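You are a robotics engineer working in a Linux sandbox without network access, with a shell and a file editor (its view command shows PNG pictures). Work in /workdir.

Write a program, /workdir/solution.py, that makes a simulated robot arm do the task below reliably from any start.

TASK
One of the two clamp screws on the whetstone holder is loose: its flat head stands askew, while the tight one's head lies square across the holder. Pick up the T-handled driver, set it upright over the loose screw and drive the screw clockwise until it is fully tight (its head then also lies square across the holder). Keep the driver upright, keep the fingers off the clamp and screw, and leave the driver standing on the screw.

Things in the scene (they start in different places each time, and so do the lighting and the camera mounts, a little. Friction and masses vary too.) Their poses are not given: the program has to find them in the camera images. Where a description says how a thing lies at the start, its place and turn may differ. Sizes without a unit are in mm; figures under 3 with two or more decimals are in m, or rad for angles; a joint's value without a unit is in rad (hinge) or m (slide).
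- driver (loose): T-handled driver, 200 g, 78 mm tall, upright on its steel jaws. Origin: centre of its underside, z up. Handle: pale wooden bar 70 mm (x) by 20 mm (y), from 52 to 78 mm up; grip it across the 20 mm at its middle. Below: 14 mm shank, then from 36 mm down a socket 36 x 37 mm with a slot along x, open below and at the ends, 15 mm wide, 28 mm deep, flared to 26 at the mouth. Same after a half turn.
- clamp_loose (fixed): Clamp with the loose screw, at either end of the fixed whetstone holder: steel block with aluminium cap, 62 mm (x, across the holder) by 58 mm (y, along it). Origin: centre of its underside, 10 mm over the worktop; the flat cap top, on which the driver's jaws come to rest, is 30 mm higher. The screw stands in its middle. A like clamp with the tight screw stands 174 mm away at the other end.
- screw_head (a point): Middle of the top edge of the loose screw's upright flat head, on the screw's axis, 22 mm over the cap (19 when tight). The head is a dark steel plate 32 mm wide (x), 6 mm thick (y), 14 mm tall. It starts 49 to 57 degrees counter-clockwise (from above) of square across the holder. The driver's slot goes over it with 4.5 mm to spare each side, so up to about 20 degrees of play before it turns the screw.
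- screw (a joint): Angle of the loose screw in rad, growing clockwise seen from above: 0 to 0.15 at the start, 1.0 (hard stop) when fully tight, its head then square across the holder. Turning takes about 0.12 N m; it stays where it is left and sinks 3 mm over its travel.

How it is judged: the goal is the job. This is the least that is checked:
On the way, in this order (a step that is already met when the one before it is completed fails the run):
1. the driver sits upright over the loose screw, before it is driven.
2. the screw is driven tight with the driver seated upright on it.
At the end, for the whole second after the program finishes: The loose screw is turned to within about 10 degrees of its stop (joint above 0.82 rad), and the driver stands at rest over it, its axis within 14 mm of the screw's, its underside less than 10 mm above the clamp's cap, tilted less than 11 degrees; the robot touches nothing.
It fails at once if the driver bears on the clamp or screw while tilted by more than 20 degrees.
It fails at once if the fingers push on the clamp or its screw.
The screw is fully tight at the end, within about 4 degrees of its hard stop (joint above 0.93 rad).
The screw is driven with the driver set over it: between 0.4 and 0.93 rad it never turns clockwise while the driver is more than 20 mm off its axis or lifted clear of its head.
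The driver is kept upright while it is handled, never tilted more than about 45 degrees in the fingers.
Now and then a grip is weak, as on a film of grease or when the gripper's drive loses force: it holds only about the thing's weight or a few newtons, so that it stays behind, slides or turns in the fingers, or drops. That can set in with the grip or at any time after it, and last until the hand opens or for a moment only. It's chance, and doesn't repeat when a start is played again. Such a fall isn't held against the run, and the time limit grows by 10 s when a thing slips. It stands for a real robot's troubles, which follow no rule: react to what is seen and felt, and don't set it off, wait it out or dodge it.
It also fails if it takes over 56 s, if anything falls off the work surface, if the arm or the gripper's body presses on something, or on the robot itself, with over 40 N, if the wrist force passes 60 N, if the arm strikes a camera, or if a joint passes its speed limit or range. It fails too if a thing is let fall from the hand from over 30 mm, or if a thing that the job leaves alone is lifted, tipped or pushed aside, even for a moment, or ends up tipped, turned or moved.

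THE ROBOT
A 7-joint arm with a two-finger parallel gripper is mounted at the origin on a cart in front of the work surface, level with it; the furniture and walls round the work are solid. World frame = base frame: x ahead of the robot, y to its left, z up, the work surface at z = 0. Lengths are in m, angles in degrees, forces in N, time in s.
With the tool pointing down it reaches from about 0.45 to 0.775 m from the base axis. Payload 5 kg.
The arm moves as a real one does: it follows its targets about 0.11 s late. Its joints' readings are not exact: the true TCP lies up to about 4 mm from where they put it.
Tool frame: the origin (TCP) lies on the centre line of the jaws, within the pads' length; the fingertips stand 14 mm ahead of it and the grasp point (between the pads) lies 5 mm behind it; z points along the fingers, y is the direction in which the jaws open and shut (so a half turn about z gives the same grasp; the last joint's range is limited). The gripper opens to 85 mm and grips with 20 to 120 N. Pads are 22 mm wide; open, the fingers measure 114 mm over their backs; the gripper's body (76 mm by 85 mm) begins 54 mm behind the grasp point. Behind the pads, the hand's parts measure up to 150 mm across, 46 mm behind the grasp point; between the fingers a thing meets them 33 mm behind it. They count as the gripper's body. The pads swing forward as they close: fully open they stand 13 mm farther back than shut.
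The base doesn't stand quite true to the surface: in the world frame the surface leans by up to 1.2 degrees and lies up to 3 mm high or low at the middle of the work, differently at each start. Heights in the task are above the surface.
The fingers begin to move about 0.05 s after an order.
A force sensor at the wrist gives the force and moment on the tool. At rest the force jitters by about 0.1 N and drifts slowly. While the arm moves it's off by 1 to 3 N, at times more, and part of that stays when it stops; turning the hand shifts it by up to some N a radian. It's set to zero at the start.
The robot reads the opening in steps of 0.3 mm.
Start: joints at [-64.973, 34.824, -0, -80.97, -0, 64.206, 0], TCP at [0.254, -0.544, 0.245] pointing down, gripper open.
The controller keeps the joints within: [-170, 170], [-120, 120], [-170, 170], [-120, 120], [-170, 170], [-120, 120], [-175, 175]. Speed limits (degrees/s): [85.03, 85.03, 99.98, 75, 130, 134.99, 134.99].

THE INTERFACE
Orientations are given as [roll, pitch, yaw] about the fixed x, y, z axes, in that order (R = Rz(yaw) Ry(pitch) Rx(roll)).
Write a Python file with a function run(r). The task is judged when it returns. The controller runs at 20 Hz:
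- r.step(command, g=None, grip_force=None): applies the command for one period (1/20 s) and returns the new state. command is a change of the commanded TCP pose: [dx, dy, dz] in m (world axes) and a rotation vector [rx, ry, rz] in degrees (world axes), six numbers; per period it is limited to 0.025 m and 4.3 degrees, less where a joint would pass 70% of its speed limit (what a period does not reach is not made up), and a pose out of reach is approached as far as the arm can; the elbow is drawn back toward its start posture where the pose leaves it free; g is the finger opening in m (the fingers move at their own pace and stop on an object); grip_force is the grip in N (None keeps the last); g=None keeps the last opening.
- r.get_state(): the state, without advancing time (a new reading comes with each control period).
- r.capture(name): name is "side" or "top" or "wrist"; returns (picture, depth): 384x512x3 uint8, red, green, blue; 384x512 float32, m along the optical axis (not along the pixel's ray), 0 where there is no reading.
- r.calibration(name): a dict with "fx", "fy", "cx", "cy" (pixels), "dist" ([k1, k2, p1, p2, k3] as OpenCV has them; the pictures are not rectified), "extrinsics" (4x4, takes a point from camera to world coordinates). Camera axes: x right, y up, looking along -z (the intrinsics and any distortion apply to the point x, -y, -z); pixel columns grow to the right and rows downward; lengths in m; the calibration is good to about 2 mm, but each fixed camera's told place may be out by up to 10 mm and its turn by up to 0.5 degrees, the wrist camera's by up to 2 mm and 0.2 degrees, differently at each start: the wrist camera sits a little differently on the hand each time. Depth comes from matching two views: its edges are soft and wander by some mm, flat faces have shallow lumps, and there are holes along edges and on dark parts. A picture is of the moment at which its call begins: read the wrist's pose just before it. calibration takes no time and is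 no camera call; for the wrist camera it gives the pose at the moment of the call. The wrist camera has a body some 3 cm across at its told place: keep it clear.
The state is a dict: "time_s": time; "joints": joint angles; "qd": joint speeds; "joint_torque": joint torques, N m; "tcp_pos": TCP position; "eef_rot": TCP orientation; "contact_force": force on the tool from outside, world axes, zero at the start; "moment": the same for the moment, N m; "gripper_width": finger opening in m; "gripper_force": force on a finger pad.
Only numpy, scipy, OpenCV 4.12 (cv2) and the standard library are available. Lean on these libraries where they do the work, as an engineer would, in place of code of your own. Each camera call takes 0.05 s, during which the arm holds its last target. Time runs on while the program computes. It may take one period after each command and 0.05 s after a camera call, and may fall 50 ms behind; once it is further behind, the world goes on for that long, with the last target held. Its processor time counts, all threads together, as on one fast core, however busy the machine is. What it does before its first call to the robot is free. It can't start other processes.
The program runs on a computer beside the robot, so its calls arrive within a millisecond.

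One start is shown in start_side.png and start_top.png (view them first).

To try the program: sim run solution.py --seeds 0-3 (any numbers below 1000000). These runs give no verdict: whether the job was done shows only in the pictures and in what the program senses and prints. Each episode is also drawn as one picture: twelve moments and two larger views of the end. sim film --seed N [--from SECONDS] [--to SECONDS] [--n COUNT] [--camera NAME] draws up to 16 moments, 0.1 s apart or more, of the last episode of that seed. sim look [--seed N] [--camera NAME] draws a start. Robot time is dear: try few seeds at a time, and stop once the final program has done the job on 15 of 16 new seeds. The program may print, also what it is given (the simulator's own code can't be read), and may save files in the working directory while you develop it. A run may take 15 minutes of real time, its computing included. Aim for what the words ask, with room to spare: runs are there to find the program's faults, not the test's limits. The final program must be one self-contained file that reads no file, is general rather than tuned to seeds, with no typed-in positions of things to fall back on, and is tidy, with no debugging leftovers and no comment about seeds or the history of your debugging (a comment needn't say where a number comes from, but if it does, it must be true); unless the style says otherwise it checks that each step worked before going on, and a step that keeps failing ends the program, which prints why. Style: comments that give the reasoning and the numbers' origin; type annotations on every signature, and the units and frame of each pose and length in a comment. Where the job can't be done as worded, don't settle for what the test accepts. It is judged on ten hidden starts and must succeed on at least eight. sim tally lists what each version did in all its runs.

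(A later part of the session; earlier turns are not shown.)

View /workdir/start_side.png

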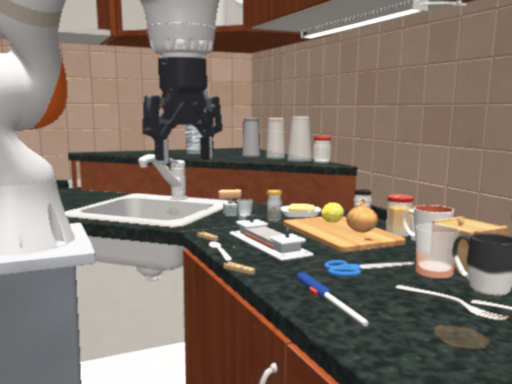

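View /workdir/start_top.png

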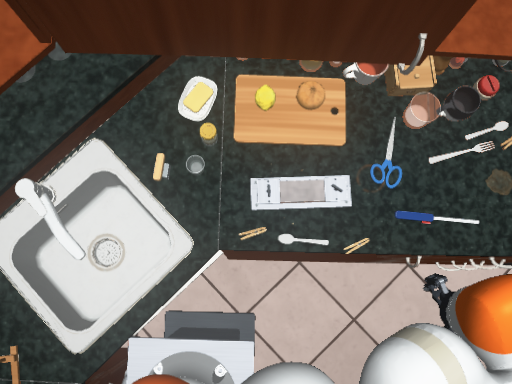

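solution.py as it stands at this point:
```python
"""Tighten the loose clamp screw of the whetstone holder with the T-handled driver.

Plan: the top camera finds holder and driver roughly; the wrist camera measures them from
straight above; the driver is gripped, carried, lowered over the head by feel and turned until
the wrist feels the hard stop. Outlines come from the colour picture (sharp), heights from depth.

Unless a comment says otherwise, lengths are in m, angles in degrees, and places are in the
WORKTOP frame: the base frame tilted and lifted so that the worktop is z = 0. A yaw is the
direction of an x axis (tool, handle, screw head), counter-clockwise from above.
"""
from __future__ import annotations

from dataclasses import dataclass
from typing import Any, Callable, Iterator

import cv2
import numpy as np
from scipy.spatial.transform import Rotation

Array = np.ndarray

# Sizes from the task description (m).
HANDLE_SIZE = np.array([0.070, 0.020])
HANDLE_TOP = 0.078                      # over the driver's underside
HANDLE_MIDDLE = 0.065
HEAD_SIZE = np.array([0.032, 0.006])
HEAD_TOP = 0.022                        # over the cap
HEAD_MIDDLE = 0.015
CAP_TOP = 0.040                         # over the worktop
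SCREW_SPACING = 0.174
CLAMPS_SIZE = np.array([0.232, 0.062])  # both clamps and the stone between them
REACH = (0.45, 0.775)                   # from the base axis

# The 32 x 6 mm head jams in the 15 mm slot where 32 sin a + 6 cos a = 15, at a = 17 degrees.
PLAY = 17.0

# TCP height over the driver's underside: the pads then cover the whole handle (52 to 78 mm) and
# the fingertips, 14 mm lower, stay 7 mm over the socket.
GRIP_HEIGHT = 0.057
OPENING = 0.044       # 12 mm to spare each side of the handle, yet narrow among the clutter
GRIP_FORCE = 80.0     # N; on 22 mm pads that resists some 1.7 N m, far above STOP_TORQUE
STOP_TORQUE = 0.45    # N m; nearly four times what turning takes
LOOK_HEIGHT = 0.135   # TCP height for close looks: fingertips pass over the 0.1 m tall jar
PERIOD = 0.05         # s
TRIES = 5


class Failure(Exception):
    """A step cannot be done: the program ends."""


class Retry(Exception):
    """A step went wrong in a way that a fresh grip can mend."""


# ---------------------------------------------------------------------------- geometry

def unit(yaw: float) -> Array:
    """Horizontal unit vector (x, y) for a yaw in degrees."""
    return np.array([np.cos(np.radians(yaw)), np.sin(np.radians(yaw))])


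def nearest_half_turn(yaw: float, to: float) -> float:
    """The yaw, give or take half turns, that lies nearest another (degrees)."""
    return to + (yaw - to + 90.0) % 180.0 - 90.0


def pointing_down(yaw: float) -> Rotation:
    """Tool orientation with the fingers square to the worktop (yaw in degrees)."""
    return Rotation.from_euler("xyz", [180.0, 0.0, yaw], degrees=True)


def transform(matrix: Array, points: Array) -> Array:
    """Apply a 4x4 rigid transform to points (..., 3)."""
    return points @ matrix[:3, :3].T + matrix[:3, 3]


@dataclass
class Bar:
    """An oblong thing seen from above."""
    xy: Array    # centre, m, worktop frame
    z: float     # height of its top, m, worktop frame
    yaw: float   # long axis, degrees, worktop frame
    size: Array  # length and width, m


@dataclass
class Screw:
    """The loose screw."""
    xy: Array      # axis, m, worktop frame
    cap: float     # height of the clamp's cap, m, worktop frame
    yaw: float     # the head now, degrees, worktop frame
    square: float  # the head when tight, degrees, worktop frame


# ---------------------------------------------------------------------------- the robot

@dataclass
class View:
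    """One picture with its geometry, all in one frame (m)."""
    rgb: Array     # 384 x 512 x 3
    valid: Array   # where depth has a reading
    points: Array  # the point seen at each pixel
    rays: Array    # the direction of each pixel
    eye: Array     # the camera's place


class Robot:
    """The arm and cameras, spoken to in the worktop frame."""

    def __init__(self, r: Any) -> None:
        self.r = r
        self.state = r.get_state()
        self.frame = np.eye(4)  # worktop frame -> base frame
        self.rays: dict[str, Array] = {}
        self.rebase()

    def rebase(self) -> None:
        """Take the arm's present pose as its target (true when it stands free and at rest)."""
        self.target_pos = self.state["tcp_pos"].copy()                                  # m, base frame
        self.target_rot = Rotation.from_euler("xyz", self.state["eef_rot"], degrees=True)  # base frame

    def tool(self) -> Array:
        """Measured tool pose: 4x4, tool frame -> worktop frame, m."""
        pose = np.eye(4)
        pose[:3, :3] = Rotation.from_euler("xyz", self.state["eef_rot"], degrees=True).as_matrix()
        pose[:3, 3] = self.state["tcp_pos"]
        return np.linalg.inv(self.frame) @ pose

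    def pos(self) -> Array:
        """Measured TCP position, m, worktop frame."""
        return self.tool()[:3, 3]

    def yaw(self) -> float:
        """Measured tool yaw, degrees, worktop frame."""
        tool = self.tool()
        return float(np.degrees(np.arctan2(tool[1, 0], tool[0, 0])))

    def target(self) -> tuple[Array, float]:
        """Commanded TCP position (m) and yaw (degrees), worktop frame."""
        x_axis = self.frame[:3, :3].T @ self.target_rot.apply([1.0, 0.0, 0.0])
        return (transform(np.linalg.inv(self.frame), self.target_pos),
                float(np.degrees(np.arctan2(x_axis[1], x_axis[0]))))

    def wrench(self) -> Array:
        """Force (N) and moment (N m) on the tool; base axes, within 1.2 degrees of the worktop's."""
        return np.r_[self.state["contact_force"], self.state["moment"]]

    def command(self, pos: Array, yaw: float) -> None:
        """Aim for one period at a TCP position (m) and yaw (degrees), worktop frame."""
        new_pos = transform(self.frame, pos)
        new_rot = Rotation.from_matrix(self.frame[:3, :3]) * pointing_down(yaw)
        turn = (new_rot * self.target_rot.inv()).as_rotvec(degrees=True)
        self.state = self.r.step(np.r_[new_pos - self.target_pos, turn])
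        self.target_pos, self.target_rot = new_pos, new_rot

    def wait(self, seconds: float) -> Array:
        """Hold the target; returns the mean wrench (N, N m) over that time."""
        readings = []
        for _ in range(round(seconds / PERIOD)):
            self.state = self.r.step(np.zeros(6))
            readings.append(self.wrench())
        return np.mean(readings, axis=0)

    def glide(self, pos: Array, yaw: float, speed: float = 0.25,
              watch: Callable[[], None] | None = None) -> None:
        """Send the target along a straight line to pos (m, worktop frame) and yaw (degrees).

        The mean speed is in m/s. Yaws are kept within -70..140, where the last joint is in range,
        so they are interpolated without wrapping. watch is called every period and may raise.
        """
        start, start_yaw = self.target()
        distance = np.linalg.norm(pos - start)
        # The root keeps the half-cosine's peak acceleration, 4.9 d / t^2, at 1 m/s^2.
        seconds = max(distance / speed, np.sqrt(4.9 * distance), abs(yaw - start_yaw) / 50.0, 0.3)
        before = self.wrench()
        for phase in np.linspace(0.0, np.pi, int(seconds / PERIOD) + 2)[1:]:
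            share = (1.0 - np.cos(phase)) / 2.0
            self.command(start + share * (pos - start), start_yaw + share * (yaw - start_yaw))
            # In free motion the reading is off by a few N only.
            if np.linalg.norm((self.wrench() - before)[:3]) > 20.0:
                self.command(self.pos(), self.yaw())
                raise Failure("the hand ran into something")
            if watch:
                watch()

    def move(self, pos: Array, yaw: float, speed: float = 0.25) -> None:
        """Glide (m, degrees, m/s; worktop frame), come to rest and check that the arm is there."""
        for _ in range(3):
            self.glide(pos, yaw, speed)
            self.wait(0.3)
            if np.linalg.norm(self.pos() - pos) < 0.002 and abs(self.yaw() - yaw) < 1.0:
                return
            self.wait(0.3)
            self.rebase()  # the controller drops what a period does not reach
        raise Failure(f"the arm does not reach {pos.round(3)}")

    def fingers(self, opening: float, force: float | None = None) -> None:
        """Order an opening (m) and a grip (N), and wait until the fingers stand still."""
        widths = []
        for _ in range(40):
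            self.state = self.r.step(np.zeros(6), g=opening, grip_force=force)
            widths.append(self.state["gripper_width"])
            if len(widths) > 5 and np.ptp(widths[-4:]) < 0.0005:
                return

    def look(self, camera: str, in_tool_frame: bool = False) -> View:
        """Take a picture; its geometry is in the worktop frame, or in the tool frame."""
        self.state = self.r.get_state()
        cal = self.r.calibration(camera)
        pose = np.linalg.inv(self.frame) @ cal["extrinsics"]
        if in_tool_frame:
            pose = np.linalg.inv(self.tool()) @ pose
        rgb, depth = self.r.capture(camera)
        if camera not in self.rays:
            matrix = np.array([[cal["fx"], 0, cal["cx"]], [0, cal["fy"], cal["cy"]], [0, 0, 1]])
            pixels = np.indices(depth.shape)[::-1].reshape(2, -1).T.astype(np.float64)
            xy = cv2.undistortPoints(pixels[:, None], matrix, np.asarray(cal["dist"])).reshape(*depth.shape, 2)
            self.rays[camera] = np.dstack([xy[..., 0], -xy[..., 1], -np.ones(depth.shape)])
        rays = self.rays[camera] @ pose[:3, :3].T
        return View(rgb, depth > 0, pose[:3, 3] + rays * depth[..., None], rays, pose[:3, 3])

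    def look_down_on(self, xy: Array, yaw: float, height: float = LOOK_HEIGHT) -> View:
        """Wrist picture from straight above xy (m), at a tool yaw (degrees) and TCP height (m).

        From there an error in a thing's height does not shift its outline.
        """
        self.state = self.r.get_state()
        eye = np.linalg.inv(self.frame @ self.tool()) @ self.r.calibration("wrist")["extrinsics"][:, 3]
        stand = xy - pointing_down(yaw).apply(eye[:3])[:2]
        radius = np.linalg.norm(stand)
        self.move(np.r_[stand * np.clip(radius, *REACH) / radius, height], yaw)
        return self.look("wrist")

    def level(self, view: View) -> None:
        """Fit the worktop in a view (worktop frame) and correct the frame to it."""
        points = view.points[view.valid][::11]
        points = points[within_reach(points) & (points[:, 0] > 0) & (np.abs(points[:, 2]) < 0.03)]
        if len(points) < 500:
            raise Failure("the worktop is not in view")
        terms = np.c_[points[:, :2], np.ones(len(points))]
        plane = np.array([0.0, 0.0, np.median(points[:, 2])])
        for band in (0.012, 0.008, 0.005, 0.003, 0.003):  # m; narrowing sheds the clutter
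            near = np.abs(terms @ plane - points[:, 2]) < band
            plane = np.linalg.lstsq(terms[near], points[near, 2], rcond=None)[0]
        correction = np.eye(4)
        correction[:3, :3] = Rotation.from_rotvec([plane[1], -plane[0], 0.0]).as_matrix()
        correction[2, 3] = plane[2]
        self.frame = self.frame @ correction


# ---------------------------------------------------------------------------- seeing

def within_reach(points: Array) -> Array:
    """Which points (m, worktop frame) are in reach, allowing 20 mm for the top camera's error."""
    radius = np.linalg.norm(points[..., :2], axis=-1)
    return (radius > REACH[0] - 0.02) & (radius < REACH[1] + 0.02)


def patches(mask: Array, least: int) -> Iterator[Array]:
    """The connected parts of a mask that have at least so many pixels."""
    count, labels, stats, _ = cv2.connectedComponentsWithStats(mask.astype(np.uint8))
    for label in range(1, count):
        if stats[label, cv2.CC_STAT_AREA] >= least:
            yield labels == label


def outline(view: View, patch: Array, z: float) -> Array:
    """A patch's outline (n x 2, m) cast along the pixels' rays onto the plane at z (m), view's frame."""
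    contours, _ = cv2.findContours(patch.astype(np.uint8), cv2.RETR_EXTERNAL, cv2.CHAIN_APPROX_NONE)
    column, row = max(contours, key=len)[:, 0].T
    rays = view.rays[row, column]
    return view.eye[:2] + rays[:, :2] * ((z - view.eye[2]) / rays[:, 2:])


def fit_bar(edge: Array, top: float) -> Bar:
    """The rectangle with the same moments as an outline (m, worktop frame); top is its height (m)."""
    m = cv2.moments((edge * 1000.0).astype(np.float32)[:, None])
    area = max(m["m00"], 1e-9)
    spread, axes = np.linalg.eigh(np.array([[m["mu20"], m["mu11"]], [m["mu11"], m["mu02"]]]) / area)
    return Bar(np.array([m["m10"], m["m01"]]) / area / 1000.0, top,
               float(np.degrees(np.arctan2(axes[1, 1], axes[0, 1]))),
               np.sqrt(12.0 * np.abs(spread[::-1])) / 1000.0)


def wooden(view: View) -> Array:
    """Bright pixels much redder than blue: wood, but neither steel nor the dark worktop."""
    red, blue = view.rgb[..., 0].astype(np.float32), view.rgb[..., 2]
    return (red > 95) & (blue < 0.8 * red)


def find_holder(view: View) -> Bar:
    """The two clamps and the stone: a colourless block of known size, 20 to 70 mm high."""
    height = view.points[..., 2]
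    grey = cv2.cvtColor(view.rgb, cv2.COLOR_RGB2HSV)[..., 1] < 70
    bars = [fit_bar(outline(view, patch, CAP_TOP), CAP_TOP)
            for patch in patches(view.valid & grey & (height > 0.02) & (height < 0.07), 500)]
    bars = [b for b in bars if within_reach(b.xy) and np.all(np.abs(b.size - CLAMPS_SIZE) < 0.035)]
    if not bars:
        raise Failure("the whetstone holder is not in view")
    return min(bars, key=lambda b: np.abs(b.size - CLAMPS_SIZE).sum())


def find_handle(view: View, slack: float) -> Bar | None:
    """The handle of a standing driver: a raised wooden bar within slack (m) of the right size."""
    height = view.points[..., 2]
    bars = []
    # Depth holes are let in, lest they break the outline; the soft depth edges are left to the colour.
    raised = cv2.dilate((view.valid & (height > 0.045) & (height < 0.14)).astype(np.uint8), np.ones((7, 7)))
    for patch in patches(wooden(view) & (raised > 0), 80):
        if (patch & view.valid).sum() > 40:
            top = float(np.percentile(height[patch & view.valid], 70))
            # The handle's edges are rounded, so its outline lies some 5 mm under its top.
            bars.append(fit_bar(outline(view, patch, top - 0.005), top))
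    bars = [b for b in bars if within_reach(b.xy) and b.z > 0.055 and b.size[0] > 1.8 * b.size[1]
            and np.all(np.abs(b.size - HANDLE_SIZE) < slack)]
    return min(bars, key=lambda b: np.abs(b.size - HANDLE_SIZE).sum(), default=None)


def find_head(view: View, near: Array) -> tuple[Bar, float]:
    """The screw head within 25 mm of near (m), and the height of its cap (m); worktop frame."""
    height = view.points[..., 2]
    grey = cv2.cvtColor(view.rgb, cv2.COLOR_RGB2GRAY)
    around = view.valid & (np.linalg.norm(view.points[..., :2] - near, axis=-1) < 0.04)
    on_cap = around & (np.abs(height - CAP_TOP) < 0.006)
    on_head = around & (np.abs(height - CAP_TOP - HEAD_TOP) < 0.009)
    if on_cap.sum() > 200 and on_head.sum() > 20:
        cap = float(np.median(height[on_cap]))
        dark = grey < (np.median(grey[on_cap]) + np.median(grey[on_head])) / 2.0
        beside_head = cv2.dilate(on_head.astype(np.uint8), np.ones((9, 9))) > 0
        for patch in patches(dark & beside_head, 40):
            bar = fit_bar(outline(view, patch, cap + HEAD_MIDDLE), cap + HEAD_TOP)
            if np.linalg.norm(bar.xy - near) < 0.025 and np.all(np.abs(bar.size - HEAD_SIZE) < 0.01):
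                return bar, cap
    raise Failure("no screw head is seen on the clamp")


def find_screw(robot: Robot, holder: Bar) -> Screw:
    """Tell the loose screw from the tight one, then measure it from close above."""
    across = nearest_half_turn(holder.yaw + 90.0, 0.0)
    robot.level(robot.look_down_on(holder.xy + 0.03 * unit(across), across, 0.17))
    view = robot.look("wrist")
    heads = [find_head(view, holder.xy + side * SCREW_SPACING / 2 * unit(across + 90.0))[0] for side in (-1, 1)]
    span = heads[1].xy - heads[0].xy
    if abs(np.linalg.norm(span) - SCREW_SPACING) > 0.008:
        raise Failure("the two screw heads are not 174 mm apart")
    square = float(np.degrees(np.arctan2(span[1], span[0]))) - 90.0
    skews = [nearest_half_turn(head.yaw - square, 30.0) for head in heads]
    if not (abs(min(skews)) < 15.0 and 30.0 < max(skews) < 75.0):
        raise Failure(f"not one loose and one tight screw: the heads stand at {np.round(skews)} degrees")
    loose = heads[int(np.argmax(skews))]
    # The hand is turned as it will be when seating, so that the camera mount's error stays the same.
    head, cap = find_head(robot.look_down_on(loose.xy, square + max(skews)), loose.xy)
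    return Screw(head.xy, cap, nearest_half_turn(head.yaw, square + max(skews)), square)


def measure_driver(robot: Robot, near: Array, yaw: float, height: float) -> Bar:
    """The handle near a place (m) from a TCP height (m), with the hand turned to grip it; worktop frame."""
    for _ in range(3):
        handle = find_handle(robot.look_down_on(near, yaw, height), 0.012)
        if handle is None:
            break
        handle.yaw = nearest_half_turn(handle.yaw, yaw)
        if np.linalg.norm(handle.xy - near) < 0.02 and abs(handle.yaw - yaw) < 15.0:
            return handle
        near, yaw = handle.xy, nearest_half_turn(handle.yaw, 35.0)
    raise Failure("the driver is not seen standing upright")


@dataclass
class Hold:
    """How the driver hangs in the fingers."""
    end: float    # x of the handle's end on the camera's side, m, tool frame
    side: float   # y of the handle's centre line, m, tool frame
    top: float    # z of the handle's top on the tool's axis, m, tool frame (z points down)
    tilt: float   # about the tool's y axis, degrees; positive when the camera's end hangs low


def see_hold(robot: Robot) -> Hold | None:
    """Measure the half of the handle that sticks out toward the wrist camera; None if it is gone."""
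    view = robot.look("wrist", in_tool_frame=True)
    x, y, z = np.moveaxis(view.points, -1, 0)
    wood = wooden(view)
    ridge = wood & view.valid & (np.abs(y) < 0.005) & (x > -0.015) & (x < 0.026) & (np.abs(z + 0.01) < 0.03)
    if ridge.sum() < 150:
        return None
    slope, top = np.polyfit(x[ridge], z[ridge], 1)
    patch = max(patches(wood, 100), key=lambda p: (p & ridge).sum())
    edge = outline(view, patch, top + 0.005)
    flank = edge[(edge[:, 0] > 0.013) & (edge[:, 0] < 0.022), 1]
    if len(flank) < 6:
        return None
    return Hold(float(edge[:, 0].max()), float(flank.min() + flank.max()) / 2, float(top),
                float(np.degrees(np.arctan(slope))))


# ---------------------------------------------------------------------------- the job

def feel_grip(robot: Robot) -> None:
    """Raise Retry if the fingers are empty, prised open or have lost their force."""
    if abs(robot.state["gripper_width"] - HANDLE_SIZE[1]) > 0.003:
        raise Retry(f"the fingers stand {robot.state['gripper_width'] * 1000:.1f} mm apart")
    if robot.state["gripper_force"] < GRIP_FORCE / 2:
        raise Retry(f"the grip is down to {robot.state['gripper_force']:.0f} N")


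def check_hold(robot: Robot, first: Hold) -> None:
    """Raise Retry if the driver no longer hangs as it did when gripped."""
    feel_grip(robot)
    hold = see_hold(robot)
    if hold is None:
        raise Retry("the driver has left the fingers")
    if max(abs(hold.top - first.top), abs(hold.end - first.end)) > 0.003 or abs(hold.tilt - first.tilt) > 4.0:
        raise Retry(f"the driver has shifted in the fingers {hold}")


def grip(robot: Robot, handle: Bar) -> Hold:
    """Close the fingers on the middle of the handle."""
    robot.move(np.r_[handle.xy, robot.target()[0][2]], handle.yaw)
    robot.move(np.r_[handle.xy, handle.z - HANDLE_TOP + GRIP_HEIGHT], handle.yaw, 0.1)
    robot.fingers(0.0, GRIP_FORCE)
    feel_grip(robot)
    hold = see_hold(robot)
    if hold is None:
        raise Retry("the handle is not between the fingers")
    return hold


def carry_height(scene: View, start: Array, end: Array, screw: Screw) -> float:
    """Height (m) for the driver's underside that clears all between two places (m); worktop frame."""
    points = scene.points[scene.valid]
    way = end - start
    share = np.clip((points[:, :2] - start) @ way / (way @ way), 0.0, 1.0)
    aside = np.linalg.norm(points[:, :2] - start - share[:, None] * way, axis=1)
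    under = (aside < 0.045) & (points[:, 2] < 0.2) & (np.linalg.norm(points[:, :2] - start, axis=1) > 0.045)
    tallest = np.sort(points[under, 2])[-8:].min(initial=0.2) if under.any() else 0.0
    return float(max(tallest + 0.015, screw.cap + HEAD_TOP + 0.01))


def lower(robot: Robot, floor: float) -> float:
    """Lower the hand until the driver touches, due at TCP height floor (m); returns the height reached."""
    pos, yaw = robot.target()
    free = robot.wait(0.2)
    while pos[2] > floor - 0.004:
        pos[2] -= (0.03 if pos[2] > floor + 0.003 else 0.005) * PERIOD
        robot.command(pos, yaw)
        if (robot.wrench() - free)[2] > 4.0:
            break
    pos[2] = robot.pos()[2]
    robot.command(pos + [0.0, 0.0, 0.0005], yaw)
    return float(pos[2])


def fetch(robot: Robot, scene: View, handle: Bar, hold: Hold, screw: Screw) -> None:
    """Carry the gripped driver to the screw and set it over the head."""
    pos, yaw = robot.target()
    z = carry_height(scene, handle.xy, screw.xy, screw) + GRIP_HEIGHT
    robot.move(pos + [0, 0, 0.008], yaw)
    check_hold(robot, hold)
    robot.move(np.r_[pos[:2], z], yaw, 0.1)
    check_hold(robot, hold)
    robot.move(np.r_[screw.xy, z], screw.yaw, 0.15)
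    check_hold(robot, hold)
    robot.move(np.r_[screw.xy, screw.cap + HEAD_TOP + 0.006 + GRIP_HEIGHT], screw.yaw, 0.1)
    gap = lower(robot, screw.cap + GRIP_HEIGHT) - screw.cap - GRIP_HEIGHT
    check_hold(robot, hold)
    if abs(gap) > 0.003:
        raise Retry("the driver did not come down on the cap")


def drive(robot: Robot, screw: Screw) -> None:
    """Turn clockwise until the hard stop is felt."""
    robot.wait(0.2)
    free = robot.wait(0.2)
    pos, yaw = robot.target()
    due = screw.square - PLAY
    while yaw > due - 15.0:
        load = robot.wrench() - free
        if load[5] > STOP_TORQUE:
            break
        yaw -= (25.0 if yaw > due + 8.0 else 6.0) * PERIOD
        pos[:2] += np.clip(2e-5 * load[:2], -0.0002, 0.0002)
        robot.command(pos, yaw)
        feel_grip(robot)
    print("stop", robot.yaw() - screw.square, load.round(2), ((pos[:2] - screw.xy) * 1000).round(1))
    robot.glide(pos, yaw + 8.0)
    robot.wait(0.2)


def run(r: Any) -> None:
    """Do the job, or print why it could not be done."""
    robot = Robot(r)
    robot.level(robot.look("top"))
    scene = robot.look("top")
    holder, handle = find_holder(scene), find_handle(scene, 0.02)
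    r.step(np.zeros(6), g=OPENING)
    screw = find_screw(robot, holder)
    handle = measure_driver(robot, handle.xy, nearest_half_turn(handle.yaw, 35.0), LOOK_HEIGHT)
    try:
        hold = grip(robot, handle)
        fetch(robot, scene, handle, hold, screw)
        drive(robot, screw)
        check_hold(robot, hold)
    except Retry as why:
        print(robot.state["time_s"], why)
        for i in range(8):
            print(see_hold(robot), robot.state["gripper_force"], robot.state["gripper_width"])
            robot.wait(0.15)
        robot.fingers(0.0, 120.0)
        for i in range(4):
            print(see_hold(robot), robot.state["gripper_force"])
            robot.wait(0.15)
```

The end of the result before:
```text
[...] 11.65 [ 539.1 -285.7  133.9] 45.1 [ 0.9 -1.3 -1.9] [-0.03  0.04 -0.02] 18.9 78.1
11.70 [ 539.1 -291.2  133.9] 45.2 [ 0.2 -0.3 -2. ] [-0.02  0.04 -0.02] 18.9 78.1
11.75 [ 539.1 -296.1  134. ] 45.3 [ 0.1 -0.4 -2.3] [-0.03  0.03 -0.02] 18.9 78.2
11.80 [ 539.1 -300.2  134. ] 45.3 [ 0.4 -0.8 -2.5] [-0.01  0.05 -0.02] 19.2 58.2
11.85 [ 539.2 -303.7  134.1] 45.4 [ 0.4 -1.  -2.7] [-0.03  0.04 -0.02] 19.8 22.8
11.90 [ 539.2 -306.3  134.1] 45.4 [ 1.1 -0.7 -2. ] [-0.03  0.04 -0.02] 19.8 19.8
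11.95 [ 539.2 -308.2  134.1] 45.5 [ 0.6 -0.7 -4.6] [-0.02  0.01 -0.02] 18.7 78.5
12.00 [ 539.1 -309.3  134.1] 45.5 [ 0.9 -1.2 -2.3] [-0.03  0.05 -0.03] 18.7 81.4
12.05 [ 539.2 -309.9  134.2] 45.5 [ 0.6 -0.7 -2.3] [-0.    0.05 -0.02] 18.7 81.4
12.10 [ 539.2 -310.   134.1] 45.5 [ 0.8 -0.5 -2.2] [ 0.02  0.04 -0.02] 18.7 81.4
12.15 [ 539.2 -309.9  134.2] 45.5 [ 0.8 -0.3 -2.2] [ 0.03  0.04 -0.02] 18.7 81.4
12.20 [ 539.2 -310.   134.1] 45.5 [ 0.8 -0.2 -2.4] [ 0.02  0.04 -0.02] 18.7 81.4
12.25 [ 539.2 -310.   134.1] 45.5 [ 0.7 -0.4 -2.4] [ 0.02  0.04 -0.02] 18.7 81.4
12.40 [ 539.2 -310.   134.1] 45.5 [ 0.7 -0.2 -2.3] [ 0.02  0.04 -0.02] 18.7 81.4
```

```bash
cd /workdir; python3 - <<'E'
s=open('solution.py').read()
def rep(a,b):
    global s
    assert s.count(a)==1,a
    s=s.replace(a,b)
i=s.index("@dataclass\nclass Hold:")
s=s[:i]+'''@dataclass
class Hold:
    """How the driver hangs in the fingers."""
    end: float    # x of the handle's end on the camera's side, m, tool frame
    side: float   # y of the handle's centre line, m, tool frame
    hang: float   # z of the driver's underside, m, tool frame (so: how far under the TCP)
    tilt: float   # about the tool's y axis, degrees


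def see_hold(robot: Robot) -> Hold | None:
    """Measure the half of the handle that sticks out toward the wrist camera; None if it is gone."""
    view = robot.look("wrist", in_tool_frame=True)
    x, y, z = np.moveaxis(view.points, -1, 0)
    wood = wooden(view)
    # Between the fingers: no lower than their tips, 14 mm ahead of the TCP.
    held = wood & view.valid & (np.abs(y) < 0.012) & (np.abs(x) < 0.06) & (z > -0.04) & (z < 0.014)
    ridge = held & (np.abs(y) < 0.005) & (x > -0.015) & (x < 0.026)
    if ridge.sum() < 150:
        return None
    slope, top = np.polyfit(x[ridge], z[ridge], 1)
    upper = held & (z < top + slope * x + 0.008)
    edge = outline(view, wood & grown(held, 7), top + ROUNDING)
    flanks = edge[(edge[:, 0] > 0.013) & (edge[:, 0] < 0.022), 1]  # just clear of the 22 mm pads
    if len(flanks) < 6:
        return None
    return Hold(float(np.percentile(x[upper], 99.5)), float(flanks.min() + flanks.max()) / 2,
                float(top) + HANDLE_TOP, float(np.degrees(np.arctan(slope))))


class Clutter:
    """What lies on the worktop besides the driver, to choose the way by."""

    def __init__(self, view: View, handle: Bar, shift: Array) -> None:
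        """view and handle are the top camera's; shift (m, worktop frame) takes out its error."""
        height = np.where(view.valid, view.points[..., 2], 0.0)
        grey = cv2.cvtColor(view.rgb, cv2.COLOR_RGB2GRAY)
        # Cutlery and pegs are too flat for this camera's depth, but bright on the dark worktop.
        bare = np.median(grey[view.valid & (np.abs(height) < 0.004)])
        thing = (np.abs(height) > 0.012) | (grey > 2.0 * bare + 10.0)
        thing = cv2.morphologyEx(thing.astype(np.uint8), cv2.MORPH_OPEN, np.ones((2, 2))) > 0
        # Where the ground falls away, the worktop's edge is where the ray passes z = 0.
        rays, height = view.rays[thing], np.maximum(height[thing], 0.0)
        xy = view.eye[:2] + rays[:, :2] * ((height - view.eye[2]) / rays[:, 2])[:, None]
        # The driver smears over some 45 mm round its axis; above 0.2 m are the arm and the wall units.
        keep = (np.linalg.norm(xy - handle.xy, axis=1) > 0.048) & (height < 0.2)
        self.xy, self.height = xy[keep] + shift, height[keep]  # m, worktop frame

    def distance(self, places: Array, taller_than: float) -> Array:
        """From places (..., 2) to the nearest thing of at least some height; m, worktop frame."""
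        return KDTree(self.xy[self.height >= taller_than]).query(places, distance_upper_bound=0.1)[0]

    def take_off(self, start: Array, goal: Array) -> Array:
        """The best place to which the driver can go low and straight (all m, worktop frame).

        Dropped from just over bare worktop it stays upright; dropped on the way over things it
        would topple, so that part of the way is made as short and as low as it can be.
        """
        steps = np.arange(-0.4, 0.41, 0.015)
        places = start + np.stack(np.meshgrid(steps, steps), axis=-1).reshape(-1, 2)
        places = places[within_reach(places, -0.005) & (np.linalg.norm(places - goal, axis=1)
                                                        < np.linalg.norm(start - goal))]
        places = np.vstack([start, places])
        low_way = np.linspace(start, places, 25, axis=1)
        # The socket reaches 26 mm from the axis; from 35 mm up, handle and fingers reach farther.
        room = np.minimum(self.distance(low_way, 0.0) - 0.036, self.distance(low_way, 0.035) - SWEEP)
        free = room.min(axis=1) >= 0.0
        free[0] = True
        places = places[free]
        high_way = np.linspace(places, goal, 25, axis=1)
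        climbs = self.distance(high_way, CAP_TOP + HEAD_TOP).min(axis=1) < SWEEP
        cost = (np.linalg.norm(places - goal, axis=1) + 0.2 * np.linalg.norm(places - start, axis=1)
                + 0.2 * climbs)
        return places[np.argmin(cost)]

    def tallest(self, start: Array, goal: Array) -> float:
        """Height of the tallest thing along a straight way (all m, worktop frame)."""
        aside = KDTree(np.linspace(start, goal, 50)).query(self.xy, distance_upper_bound=SWEEP)[0]
        return float(self.height[aside < SWEEP].max(initial=0.0))


# ---------------------------------------------------------------------------- the job

def feel_grip(robot: Robot) -> None:
    """Raise Retry if the fingers are empty, prised open or have lost their force."""
    if abs(robot.state["gripper_width"] - HANDLE_SIZE[1]) > 0.003:
        raise Retry(f"the fingers stand {robot.state['gripper_width'] * 1000:.1f} mm apart")
    if robot.state["gripper_force"] < GRIP_FORCE / 2:
        raise Retry(f"the grip is down to {robot.state['gripper_force']:.0f} N")


def check_hold(robot: Robot, slide: float = 0.004) -> Hold:
    """The hold, if it is firm, central and upright, and has slid down by less than slide (m)."""
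    feel_grip(robot)
    hold = see_hold(robot)
    if hold is None:
        raise Retry("the handle is not between the fingers")
    if hold.hang > GRIP_HEIGHT + slide or abs(hold.end - HANDLE_SIZE[0] / 2) > 0.006 or abs(hold.tilt) > 4.0:
        raise Retry("the driver has shifted in the fingers")
    return hold


def grip(robot: Robot, handle: Bar) -> None:
    """Close the fingers on the middle of the handle."""
    robot.move(np.r_[handle.xy, robot.target()[0][2]], handle.yaw)
    robot.move(np.r_[handle.xy, handle.z - HANDLE_TOP + GRIP_HEIGHT], handle.yaw, 0.1)
    robot.fingers(0.0, GRIP_FORCE)
    check_hold(robot)


def set_down(robot: Robot, ground: float) -> None:
    """Lower the driver, if it is in the fingers, until it touches or is on the ground (m, worktop frame)."""
    robot.wait(0.1)
    hold = see_hold(robot)
    if hold is None:
        return
    free = robot.wait(0.15)
    pos, yaw = robot.target()
    floor = ground + hold.hang
    while pos[2] > floor - 0.003:
        # The arm is stiff and 0.11 s late: only the last 3 mm, where contact is due, are slow.
        pos[2] -= (0.025 if pos[2] > floor + 0.003 else 0.005) * PERIOD
        robot.command(pos, yaw)
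        if (robot.wrench() - free)[2] > 4.0:
            robot.command(np.r_[pos[:2], robot.pos()[2] + HOVER], yaw)
            break
    robot.wait(0.15)


def let_go(robot: Robot) -> None:
    """Open the fingers and rise clear of the handle."""
    robot.fingers(OPENING)
    if robot.state["gripper_width"] < OPENING - 0.005:
        raise Failure("the fingers do not open")
    pos, yaw = robot.target()
    robot.move(np.r_[pos[:2], max(pos[2], ABOVE_CLAMP)], yaw, 0.1)


def seat(robot: Robot, screw: Screw) -> None:
    """From above the screw, lower the driver's slot over the head until its jaws are on the cap."""
    # A driver that has slid straight down can still be seated; it is gripped anew before turning.
    hold = check_hold(robot, slide=0.025)
    xy = screw.xy - pointing_down(screw.yaw).apply([0.0, hold.side, 0.0])[:2]
    robot.move(np.r_[xy, screw.cap + HEAD_TOP + 0.004 + hold.hang], screw.yaw, 0.1)
    set_down(robot, screw.cap)
    hold = see_hold(robot)
    if hold is not None and robot.pos()[2] - hold.hang > screw.cap + 0.004:
        raise Retry("the slot did not go over the head")


def fetch(robot: Robot, clutter: Clutter, handle: Bar, screw: Screw) -> None:
    """Carry the gripped driver to the screw and seat it. On Retry it has been set down, or lost."""
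    ground = handle.z - HANDLE_TOP  # more than zero if a slip has left it standing on the holder
    spot = clutter.take_off(handle.xy, screw.xy) if ground < 0.006 else handle.xy
    moves_low = bool(np.linalg.norm(spot - handle.xy) > 0.001)
    yaw = screw.yaw if moves_low else handle.yaw
    low = ground + GRIP_HEIGHT + 0.012
    # 20 mm of clearance lets the driver slide a little on the way without striking anything.
    high = max(clutter.tallest(spot, screw.xy), screw.cap + HEAD_TOP) + 0.02 + GRIP_HEIGHT
    legs = [(np.r_[handle.xy, low], handle.yaw), (np.r_[spot, low], yaw), (np.r_[spot, high], yaw)]
    try:
        for pos, leg_yaw in legs if moves_low else legs[::2]:
            robot.move(pos, leg_yaw, 0.09, watch=feel_grip)
            check_hold(robot)
    except Retry:
        robot.halt()
        set_down(robot, ground)
        raise
    # There is nowhere to stand the driver during the crossing, so that is not broken off.
    robot.move(np.r_[screw.xy, high], screw.yaw, 0.25)
    try:
        seat(robot, screw)
    except Retry:
        hold = see_hold(robot)
        if hold is not None and robot.pos()[2] - hold.hang > screw.cap + 0.004:
            # Let go here, it would fall or topple off the head: take it back.
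            high = min(high + hold.hang - GRIP_HEIGHT, CEILING)
            robot.move(np.r_[robot.target()[0][:2], high], screw.yaw, 0.1)
            robot.move(np.r_[spot, high], yaw)
            robot.move(np.r_[spot, ground + hold.hang + 0.015], yaw, 0.1)
            set_down(robot, ground)
        raise


def drive(robot: Robot, screw: Screw) -> None:
    """Turn the seated driver clockwise until the hard stop is felt where it is due, then unload it."""
    check_hold(robot)
    free = robot.wait(0.2)
    pos, yaw = robot.target()
    due = screw.square - PLAY
    try:
        while (load := robot.wrench() - free)[5] < STOP_TORQUE:
            if yaw < due - 12.0:
                raise Retry("no hard stop was felt")
            yaw -= (25.0 if yaw > due + 6.0 else 6.0) * PERIOD
            # Giving way to side loads (0.02 mm per N and period) centres the turn on the screw's axis.
            pos[:2] += np.clip(2e-5 * load[:2], -0.0002, 0.0002)
            robot.command(pos, yaw)
            feel_grip(robot)
        stopped_at = robot.yaw()
    finally:
        # Turning back by half the play frees the jaws without moving the screw.
        robot.move(pos, robot.yaw() + PLAY / 2)
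    # The hand winds up by a degree or two under STOP_TORQUE, so a true stop lies beyond the due yaw.
    if stopped_at > due + 1.0:
        raise Retry(f"the turn jammed {stopped_at - due:.0f} degrees early")
    print(f"hard stop felt with the driver {screw.square - stopped_at:.1f} degrees past square")


def is_seated(handle: Bar, screw: Screw) -> bool:
    """Whether the driver stands on the cap with the head in its slot."""
    return bool(np.linalg.norm(handle.xy - screw.xy) < 0.010 and abs(handle.z - HANDLE_TOP - screw.cap) < 0.005)


def tighten(robot: Robot) -> None:
    """The whole job; raises Failure if it cannot be done."""
    robot.level(robot.look("top"))
    scene = robot.look("top")
    holder, rough = find_holder(scene), find_handle(scene, 0.02)
    if rough is None:
        raise Failure("the driver is not in view")
    robot.fingers(OPENING)
    screw = find_screw(robot, holder)
    handle = measure_driver(robot, rough.xy, nearest_half_turn(rough.yaw, MIDDLE_YAW), LOOK_HEIGHT)
    clutter = Clutter(scene, rough, handle.xy - rough.xy)
    for _ in range(TRIES):
        try:
            grip(robot, handle)
            if is_seated(handle, screw):
                pos, yaw = robot.target()
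                robot.move(np.r_[screw.xy, pos[2] + HOVER], yaw)
            else:
                fetch(robot, clutter, handle, screw)
            drive(robot, screw)
        except Retry as why:
            print(f"{robot.state['time_s']:.1f} s: {why}; gripping anew")
            let_go(robot)
            pos, yaw = robot.target()
            handle = measure_driver(robot, pos[:2], yaw, ABOVE_CLAMP)
            continue
        let_go(robot)
        left = find_handle(robot.look("wrist"), 0.012)
        if left is None or not is_seated(left, screw):
            raise Failure("the screw is tight, but the driver is not seen standing on it")
        print(f"done: the driver stands {np.linalg.norm(left.xy - screw.xy) * 1000:.1f} mm off the screw's axis")
        return
    raise Failure(f"{TRIES} grips in a row went wrong")


def run(r: Any) -> None:
    """Do the job, or print why it could not be done."""
    try:
        tighten(Robot(r))
    except Failure as why:
        print(f"stopped: {why}")
'''
rep("from scipy.spatial.transform","from scipy.spatial import KDTree\nfrom scipy.spatial.transform")
rep("HANDLE_MIDDLE = 0.065\n","")
rep("""LOOK_HEIGHT = 0.135   # TCP height for close looks: fingertips pass over the 0.1 m tall jar
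PERIOD = 0.05         # s
TRIES = 5
""","""HOVER = 0.0005        # the jaws are held this far off the cap, so that they do not rub in the turn
ROUNDING = 0.005      # the handle's edges are rounded: its outline lies about this far under its top
SWEEP = 0.052         # room for the carried handle: 36 mm from its axis to a corner, and 16 to spare
LOOK_HEIGHT = 0.135   # TCP height for close looks; the fingertips pass 40 mm over the standing driver
ABOVE_CLAMP = 0.165   # TCP height at which they pass 30 mm over the driver standing on a clamp
CEILING = 0.19        # TCP height that keeps the wrist, 0.29 m higher, under the wall units at 0.56 m
MIDDLE_YAW = 35.0     # grips within 90 degrees of this yaw keep the last joint well in its range
PERIOD = 0.05         # s
TRIES = 4
""")
rep('''watch: Callable[[], None] | None = None) -> None:
        """Send''','''watch: Callable[[Robot], None] | None = None) -> None:
        """Send''')
rep("""        The mean speed is in m/s. Yaws are kept within -70..140, where the last joint is in range,
        so they are interpolated without wrapping. watch is called every period and may raise.""",
"""        The mean speed is in m/s. Yaws stay well within +-180, so they are interpolated without
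        wrapping. watch is called every period and may raise.""")
rep("""        # The root keeps the half-cosine's peak acceleration, 4.9 d / t^2, at 1 m/s^2.
        seconds = max(distance / speed, np.sqrt(4.9 * distance), abs(yaw - start_yaw) / 50.0, 0.3)
""","""        swing = np.degrees(np.arctan2(pos[1], pos[0]) - np.arctan2(start[1], start[0]))
        turn = max(abs(yaw - start_yaw), abs(yaw - start_yaw - swing))  # of the tool, of the last joint
        # A half-cosine peaks at 1.57 times its mean speed, so 50 degrees/s keeps under the 86 allowed;
        # the root keeps its peak acceleration, 4.9 d / t^2, at 1 m/s^2.
        seconds = max(distance / speed, np.sqrt(4.9 * distance), turn / 50.0, 0.3)
""")
rep("""                self.command(self.pos(), self.yaw())
""","""                self.halt()
""")
rep("                watch()\n","                watch(self)\n")
rep('''    def glide(self, pos: Array, yaw: float, speed: float = 0.25,
              watch: Callable[[Robot], None] | None = None) -> None:''','''    def halt(self) -> None:
        """Stop where the hand is now, not at the target, which runs ahead of it."""
        self.command(self.pos(), self.yaw())

    def glide(self, pos: Array, yaw: float, speed: float, watch: Callable[[Robot], None] | None) -> None:''')
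rep('''    def move(self, pos: Array, yaw: float, speed: float = 0.25) -> None:''','''    def move(self, pos: Array, yaw: float, speed: float = 0.25,
             watch: Callable[[Robot], None] | None = None) -> None:''')
rep("self.glide(pos, yaw, speed)\n            self.wait(0.3)","self.glide(pos, yaw, speed, watch)\n            self.wait(0.25)")
rep('''def within_reach(points: Array) -> Array:
    """Which points (m, worktop frame) are in reach, allowing 20 mm for the top camera's error."""''','''def within_reach(points: Array, slack: float = 0.02) -> Array:
    """Which points (m, worktop frame) are in reach; the usual slack (m) allows for the top camera's error."""''')
rep("REACH[0] - 0.02) & (radius < REACH[1] + 0.02)","REACH[0] - slack) & (radius < REACH[1] + slack)")
rep('''def patches(''','''def grown(mask: Array, size: int) -> Array:
    """A mask dilated by a square of so many pixels."""
    return cv2.dilate(mask.astype(np.uint8), np.ones((size, size))) > 0


def patches(''')
rep("""    raised = cv2.dilate((view.valid & (height > 0.045) & (height < 0.14)).astype(np.uint8), np.ones((7, 7)))
    for patch in patches(wooden(view) & (raised > 0), 80):""","""    raised = grown(view.valid & (height > 0.045) & (height < 0.15), 7)
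    for patch in patches(wooden(view) & raised, 80):""")
rep("""            # The handle's edges are rounded, so its outline lies some 5 mm under its top.
""","")
rep("top - 0.005","top - ROUNDING")
rep("""        beside_head = cv2.dilate(on_head.astype(np.uint8), np.ones((9, 9))) > 0
        for patch in patches(dark & beside_head, 40):""","""        for patch in patches(dark & grown(on_head, 9), 40):""")
rep("nearest_half_turn(handle.yaw, 35.0)","nearest_half_turn(handle.yaw, MIDDLE_YAW)")
open('solution.py','w').write(s)
E
cat > off2.py <<'E'
import pickle,glob,numpy as np,solution as S,cv2,time
o=[]
for f in sorted(glob.glob('logs/*'))[:15]:
    L,C=pickle.load(open(f,'rb'));_,im,dep,c,st=C[0]
    class R:
        get_state=lambda s:st
        calibration=lambda s,n:c
        capture=lambda s,n:(im,dep)
    rb=S.Robot(R());rb.level(rb.look('top'));v=rb.look('top')
    h=S.find_holder(v);d=S.find_handle(v,.02);cl=S.Clutter(v,d,np.zeros(2))
    px=lambda p:(int((0.25-p[1])*500),int((0.8-p[0])*500))
    m=np.zeros((240,380,3),np.uint8)
    for p,z in zip(cl.xy,cl.height): cv2.circle(m,px(p),0,(90,90,90) if z<.035 else (200,200,200) if z<.062 else (0,0,255),-1)
    for sg in (-1,1):
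        g=h.xy+sg*.087*S.unit(h.yaw);t=time.time();sp=cl.take_off(d.xy,g);t=time.time()-t
        cv2.line(m,px(d.xy),px(sp),(0,255,0));cv2.line(m,px(g),px(sp),(0,255,255));print(round(t,3),round(cl.tallest(sp,g),3),end=' | ')
    o.append(m)
    for _,im,dep,c,st in C[6:8]:
        rb.rays={};x=S.see_hold(rb)
    print(x)
while len(o)%4:o.append(m*0)
cv2.imwrite('m.png',np.vstack([np.hstack(o[i:i+4]) for i in range(0,len(o),4)]))
E
python3 off2.py
```

View /workdir/m.png

```text
0.08 0.057 | 0.065 0.055 | Hold(end=0.03539205531993014, side=-0.0001711845722690503, hang=0.05645061626676645, tilt=0.2642340031158156)
0.063 0.056 | 0.064 0.056 | Hold(end=0.034832232918038705, side=-7.00032087762488e-06, hang=0.057102185369339135, tilt=0.2509428124575883)
0.073 0.058 | 0.069 0.049 | Hold(end=0.03551810195769584, side=-0.0004437822818401634, hang=0.05683493965505345, tilt=0.550976935013195)
0.07 0.056 | 0.062 0.057 | Hold(end=0.03491663579312389, side=-0.0008676927001775294, hang=0.06451521706471441, tilt=0.2917665592036881)
0.062 0.054 | 0.051 0.054 | Hold(end=0.035385165712679266, side=-3.2250478088878543e-06, hang=0.056678062787153115, tilt=1.0445168864554344)
0.085 0.057 | 0.085 0.056 | Hold(end=0.03552267464009121, side=0.00034202418337476396, hang=0.05686308951948281, tilt=0.25258919388889106)
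0.071 0.055 | 0.069 0.056 | Hold(end=0.03509210273380503, side=-0.0008354654790584453, hang=0.05612484645348926, tilt=0.4203383379655975)
0.076 0.052 | 0.065 0.063 | Hold(end=0.03492648851515436, side=0.0004165769926809835, hang=0.057037371766677905, tilt=0.1956004955963665)
0.087 0.061 | 0.076 0.056 | Hold(end=0.03473560974827355, side=0.00012684416259171102, hang=0.056199772978765106, tilt=0.12526550205142548)
0.068 0.06 | 0.069 0.054 | Hold(end=0.03529611488161778, side=-0.00040796289399258265, hang=0.05645037589922626, tilt=0.18821648218258055)
0.068 0.059 | 0.062 0.048 | Hold(end=0.03531665607749981, side=-0.0013749965260395711, hang=0.057202447298624226, tilt=0.07791916498736609)
0.091 0.057 | 0.082 0.055 | Hold(end=0.034910497107369924, side=0.0006956085450411757, hang=0.056845120792826394, tilt=0.45248596179009043)
0.066 0.059 | 0.061 0.059 | Hold(end=0.03425440753427334, side=0.0003461323982682854, hang=0.05719786077675665, tilt=0.41376810309880824)
0.065 0.054 | 0.047 0.052 | Hold(end=0.03505610316252889, side=-0.0005613092897418038, hang=0.05666064122198446, tilt=0.2858230211612677)
0.075 0.058 | 0.076 0.055 | Hold(end=0.03501784338417187, side=-0.002082280787202387, hang=0.056862168853982015, tilt=0.2667566302264813)
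```

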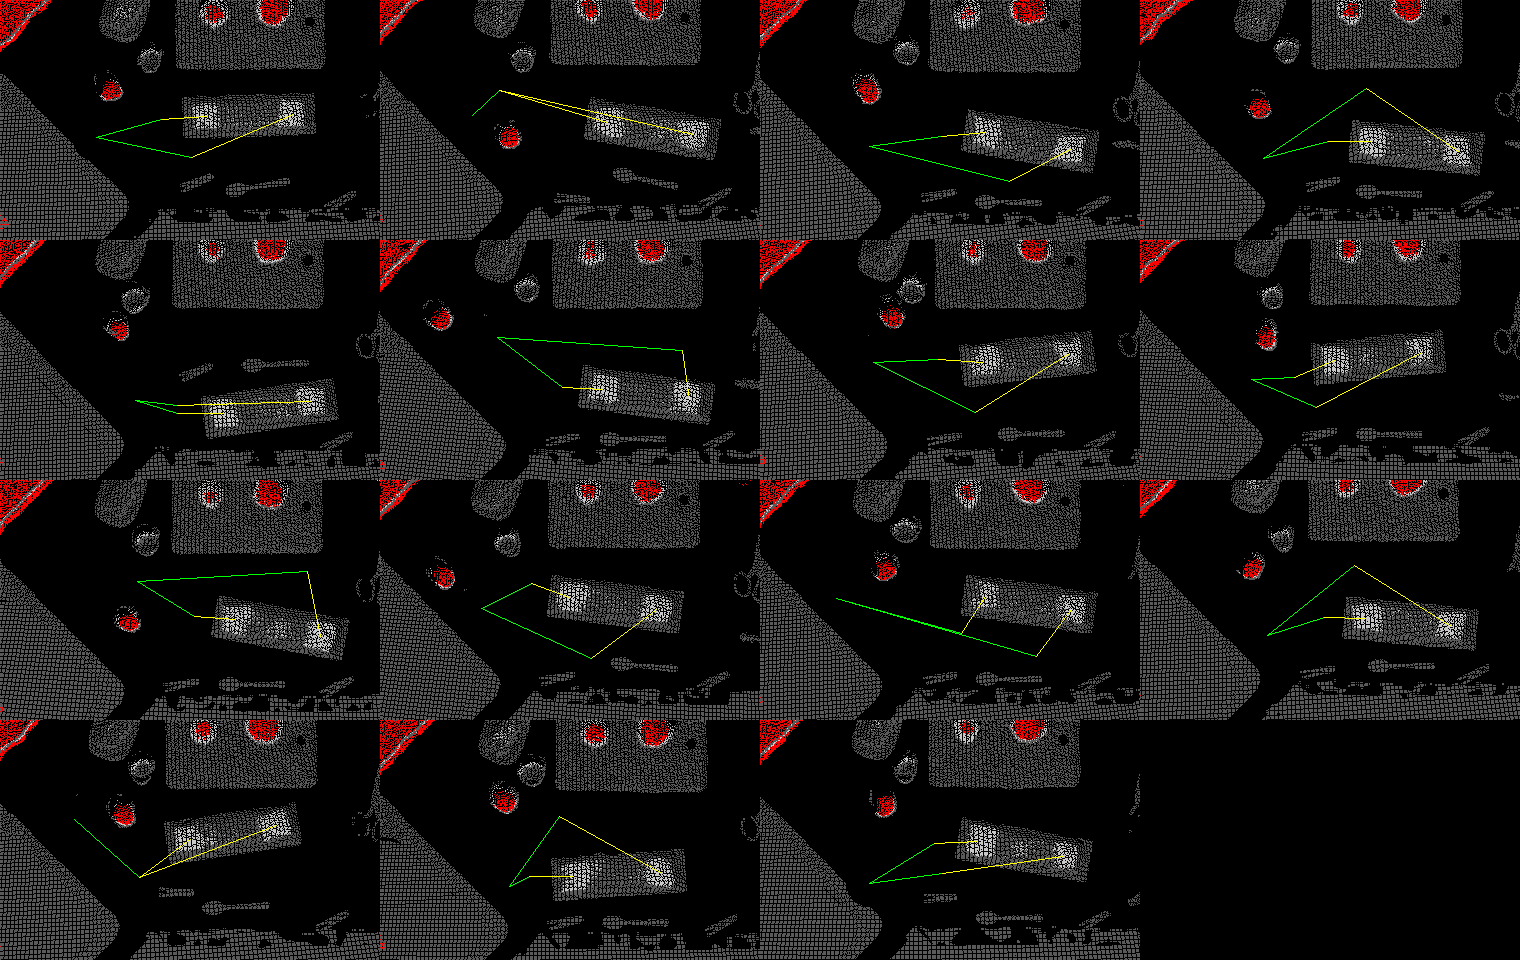

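```bash
cd /workdir; python3 - <<'E'
s=open('solution.py').read()
def rep(a,b):
    global s
    assert s.count(a)==1,a
    s=s.replace(a,b)
rep("0.0) - 0.036","0.0) - 0.04")
rep('''def check_hold(robot: Robot, slide: float = 0.004) -> Hold:
    """The hold, if it is firm, central and upright, and has slid down by less than slide (m)."""
    feel_grip(robot)
    hold = see_hold(robot)
    if hold is None:
        raise Retry("the handle is not between the fingers")
    if hold.hang > GRIP_HEIGHT + slide or abs(hold.end - HANDLE_SIZE[0] / 2) > 0.006 or abs(hold.tilt) > 4.0:
        raise Retry("the driver has shifted in the fingers")
    return hold
''','''def upright_hold(robot: Robot) -> Hold:
    """The hold; raises Retry unless the driver hangs upright, on the tool's axis."""
    hold = see_hold(robot)
    if hold is None:
        raise Retry("the handle is not between the fingers")
    if abs(hold.end - HANDLE_SIZE[0] / 2) > 0.006 or abs(hold.tilt) > 5.0:
        raise Retry("the driver has shifted in the fingers")
    return hold


def check_hold(robot: Robot) -> None:
    """Raise Retry unless the grip is firm and the driver hangs just as it was meant to."""
    feel_grip(robot)
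    if upright_hold(robot).hang > GRIP_HEIGHT + 0.004:
        raise Retry("the driver has slid down in the fingers")
''')
rep('''    # A driver that has slid straight down can still be seated; it is gripped anew before turning.
    hold = check_hold(robot, slide=0.025)''','''    # With a weak grip or a driver slid straight down, the nearest safe place is the screw itself;
    # the check before turning then calls for a fresh grip.
    hold = upright_hold(robot)''')
rep('''        # The arm is stiff and 0.11 s late: only the last 3 mm, where contact is due, are slow.
        pos[2] -= (0.025 if pos[2] > floor + 0.003 else 0.005) * PERIOD''','''        # The arm is stiff and 0.11 s late, so it slows where the head may be met, and more near the ground.
        gap = pos[2] - floor
        pos[2] -= (0.06 if gap > 0.03 else 0.015 if gap > 0.002 else 0.005) * PERIOD''')
open('solution.py','w').write(s)
E
cat solution.py wrap.txt > dev.py; sim run dev.py --seeds 20-29 | grep -v drawn
```

```text
seed 20: ran (23.45 s)
  peaks (forces smoothed over 0.04 s; joint_speed as a share of its limit): {'wrist_N': 9.61, 'joint_speed': 0.46}
  printed:
    hard stop felt with the driver 19.8 degrees past square
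    done: the driver stands 1.3 mm off the screw's axis
    log 460 t 22.1
seed 21: ran (22.3 s)
  peaks (forces smoothed over 0.04 s; joint_speed as a share of its limit): {'wrist_N': 11.47, 'joint_speed': 0.47}
  printed:
    hard stop felt with the driver 20.1 degrees past square
    done: the driver stands 3.0 mm off the screw's axis
    log 444 t 20.95
seed 22: ran (22.5 s)
  peaks (forces smoothed over 0.04 s; joint_speed as a share of its limit): {'wrist_N': 10.79, 'joint_speed': 0.5}
  printed:
    hard stop felt with the driver 20.0 degrees past square
    done: the driver stands 1.7 mm off the screw's axis
    log 448 t 21.15
seed 23: ran (23.15 s)
  peaks (forces smoothed over 0.04 s; joint_speed as a share of its limit): {'wrist_N': 11.41, 'joint_speed': 0.53}
  printed:
    hard stop felt with the driver 20.2 degrees past square
    done: the driver stands 1.2 mm off the screw's axis
    log 448 t 21.8
seed 24: ran (23.85 s)
  peaks (forces smoothed over 0.04 s; joint_speed as a share of its limit): {'wrist_N': 8.64, 'joint_speed': 0.52}
  printed:
    hard stop felt with the driver 19.9 degrees past square
    done: the driver stands 4.2 mm off the screw's axis
    log 843 t 22.5
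seed 25: ran (26.9 s)
  peaks (forces smoothed over 0.04 s; joint_speed as a share of its limit): {'wrist_N': 6.96, 'joint_speed': 0.55}
  printed:
    hard stop felt with the driver 19.8 degrees past square
    done: the driver stands 1.6 mm off the screw's axis
    log 909 t 25.55
seed 26: ran (25.1 s)
  peaks (forces smoothed over 0.04 s; joint_speed as a share of its limit): {'wrist_N': 9.44, 'joint_speed': 0.53}
  printed:
    hard stop felt with the driver 19.8 degrees past square
    done: the driver stands 1.5 mm off the screw's axis
    log 884 t 23.75
seed 27: ran (31.65 s)
  peaks (forces smoothed over 0.04 s; joint_speed as a share of its limit): {'wrist_N': 7.71, 'joint_speed': 0.55}
  printed:
    9.6 s: the grip is down to 24 N; gripping anew
    hard stop felt with the driver 19.9 degrees past square
    done: the driver stands 3.1 mm off the screw's axis
    log 995 t 30.3
seed 28: ran (24.05 s)
  peaks (forces smoothed over 0.04 s; joint_speed as a share of its limit): {'wrist_N': 10.63, 'joint_speed': 0.52}
  printed:
    hard stop felt with the driver 20.1 degrees past square
    done: the driver stands 3.8 mm off the screw's axis
    log 1228 t 22.7
seed 29: ran (24.3 s)
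  peaks (forces smoothed over 0.04 s; joint_speed as a share of its limit): {'wrist_N': 9.24, 'joint_speed': 0.53}
  printed:
    hard stop felt with the driver 20.2 degrees past square
    done: the driver stands 2.8 mm off the screw's axis
    log 1274 t 22.95
10 run
```

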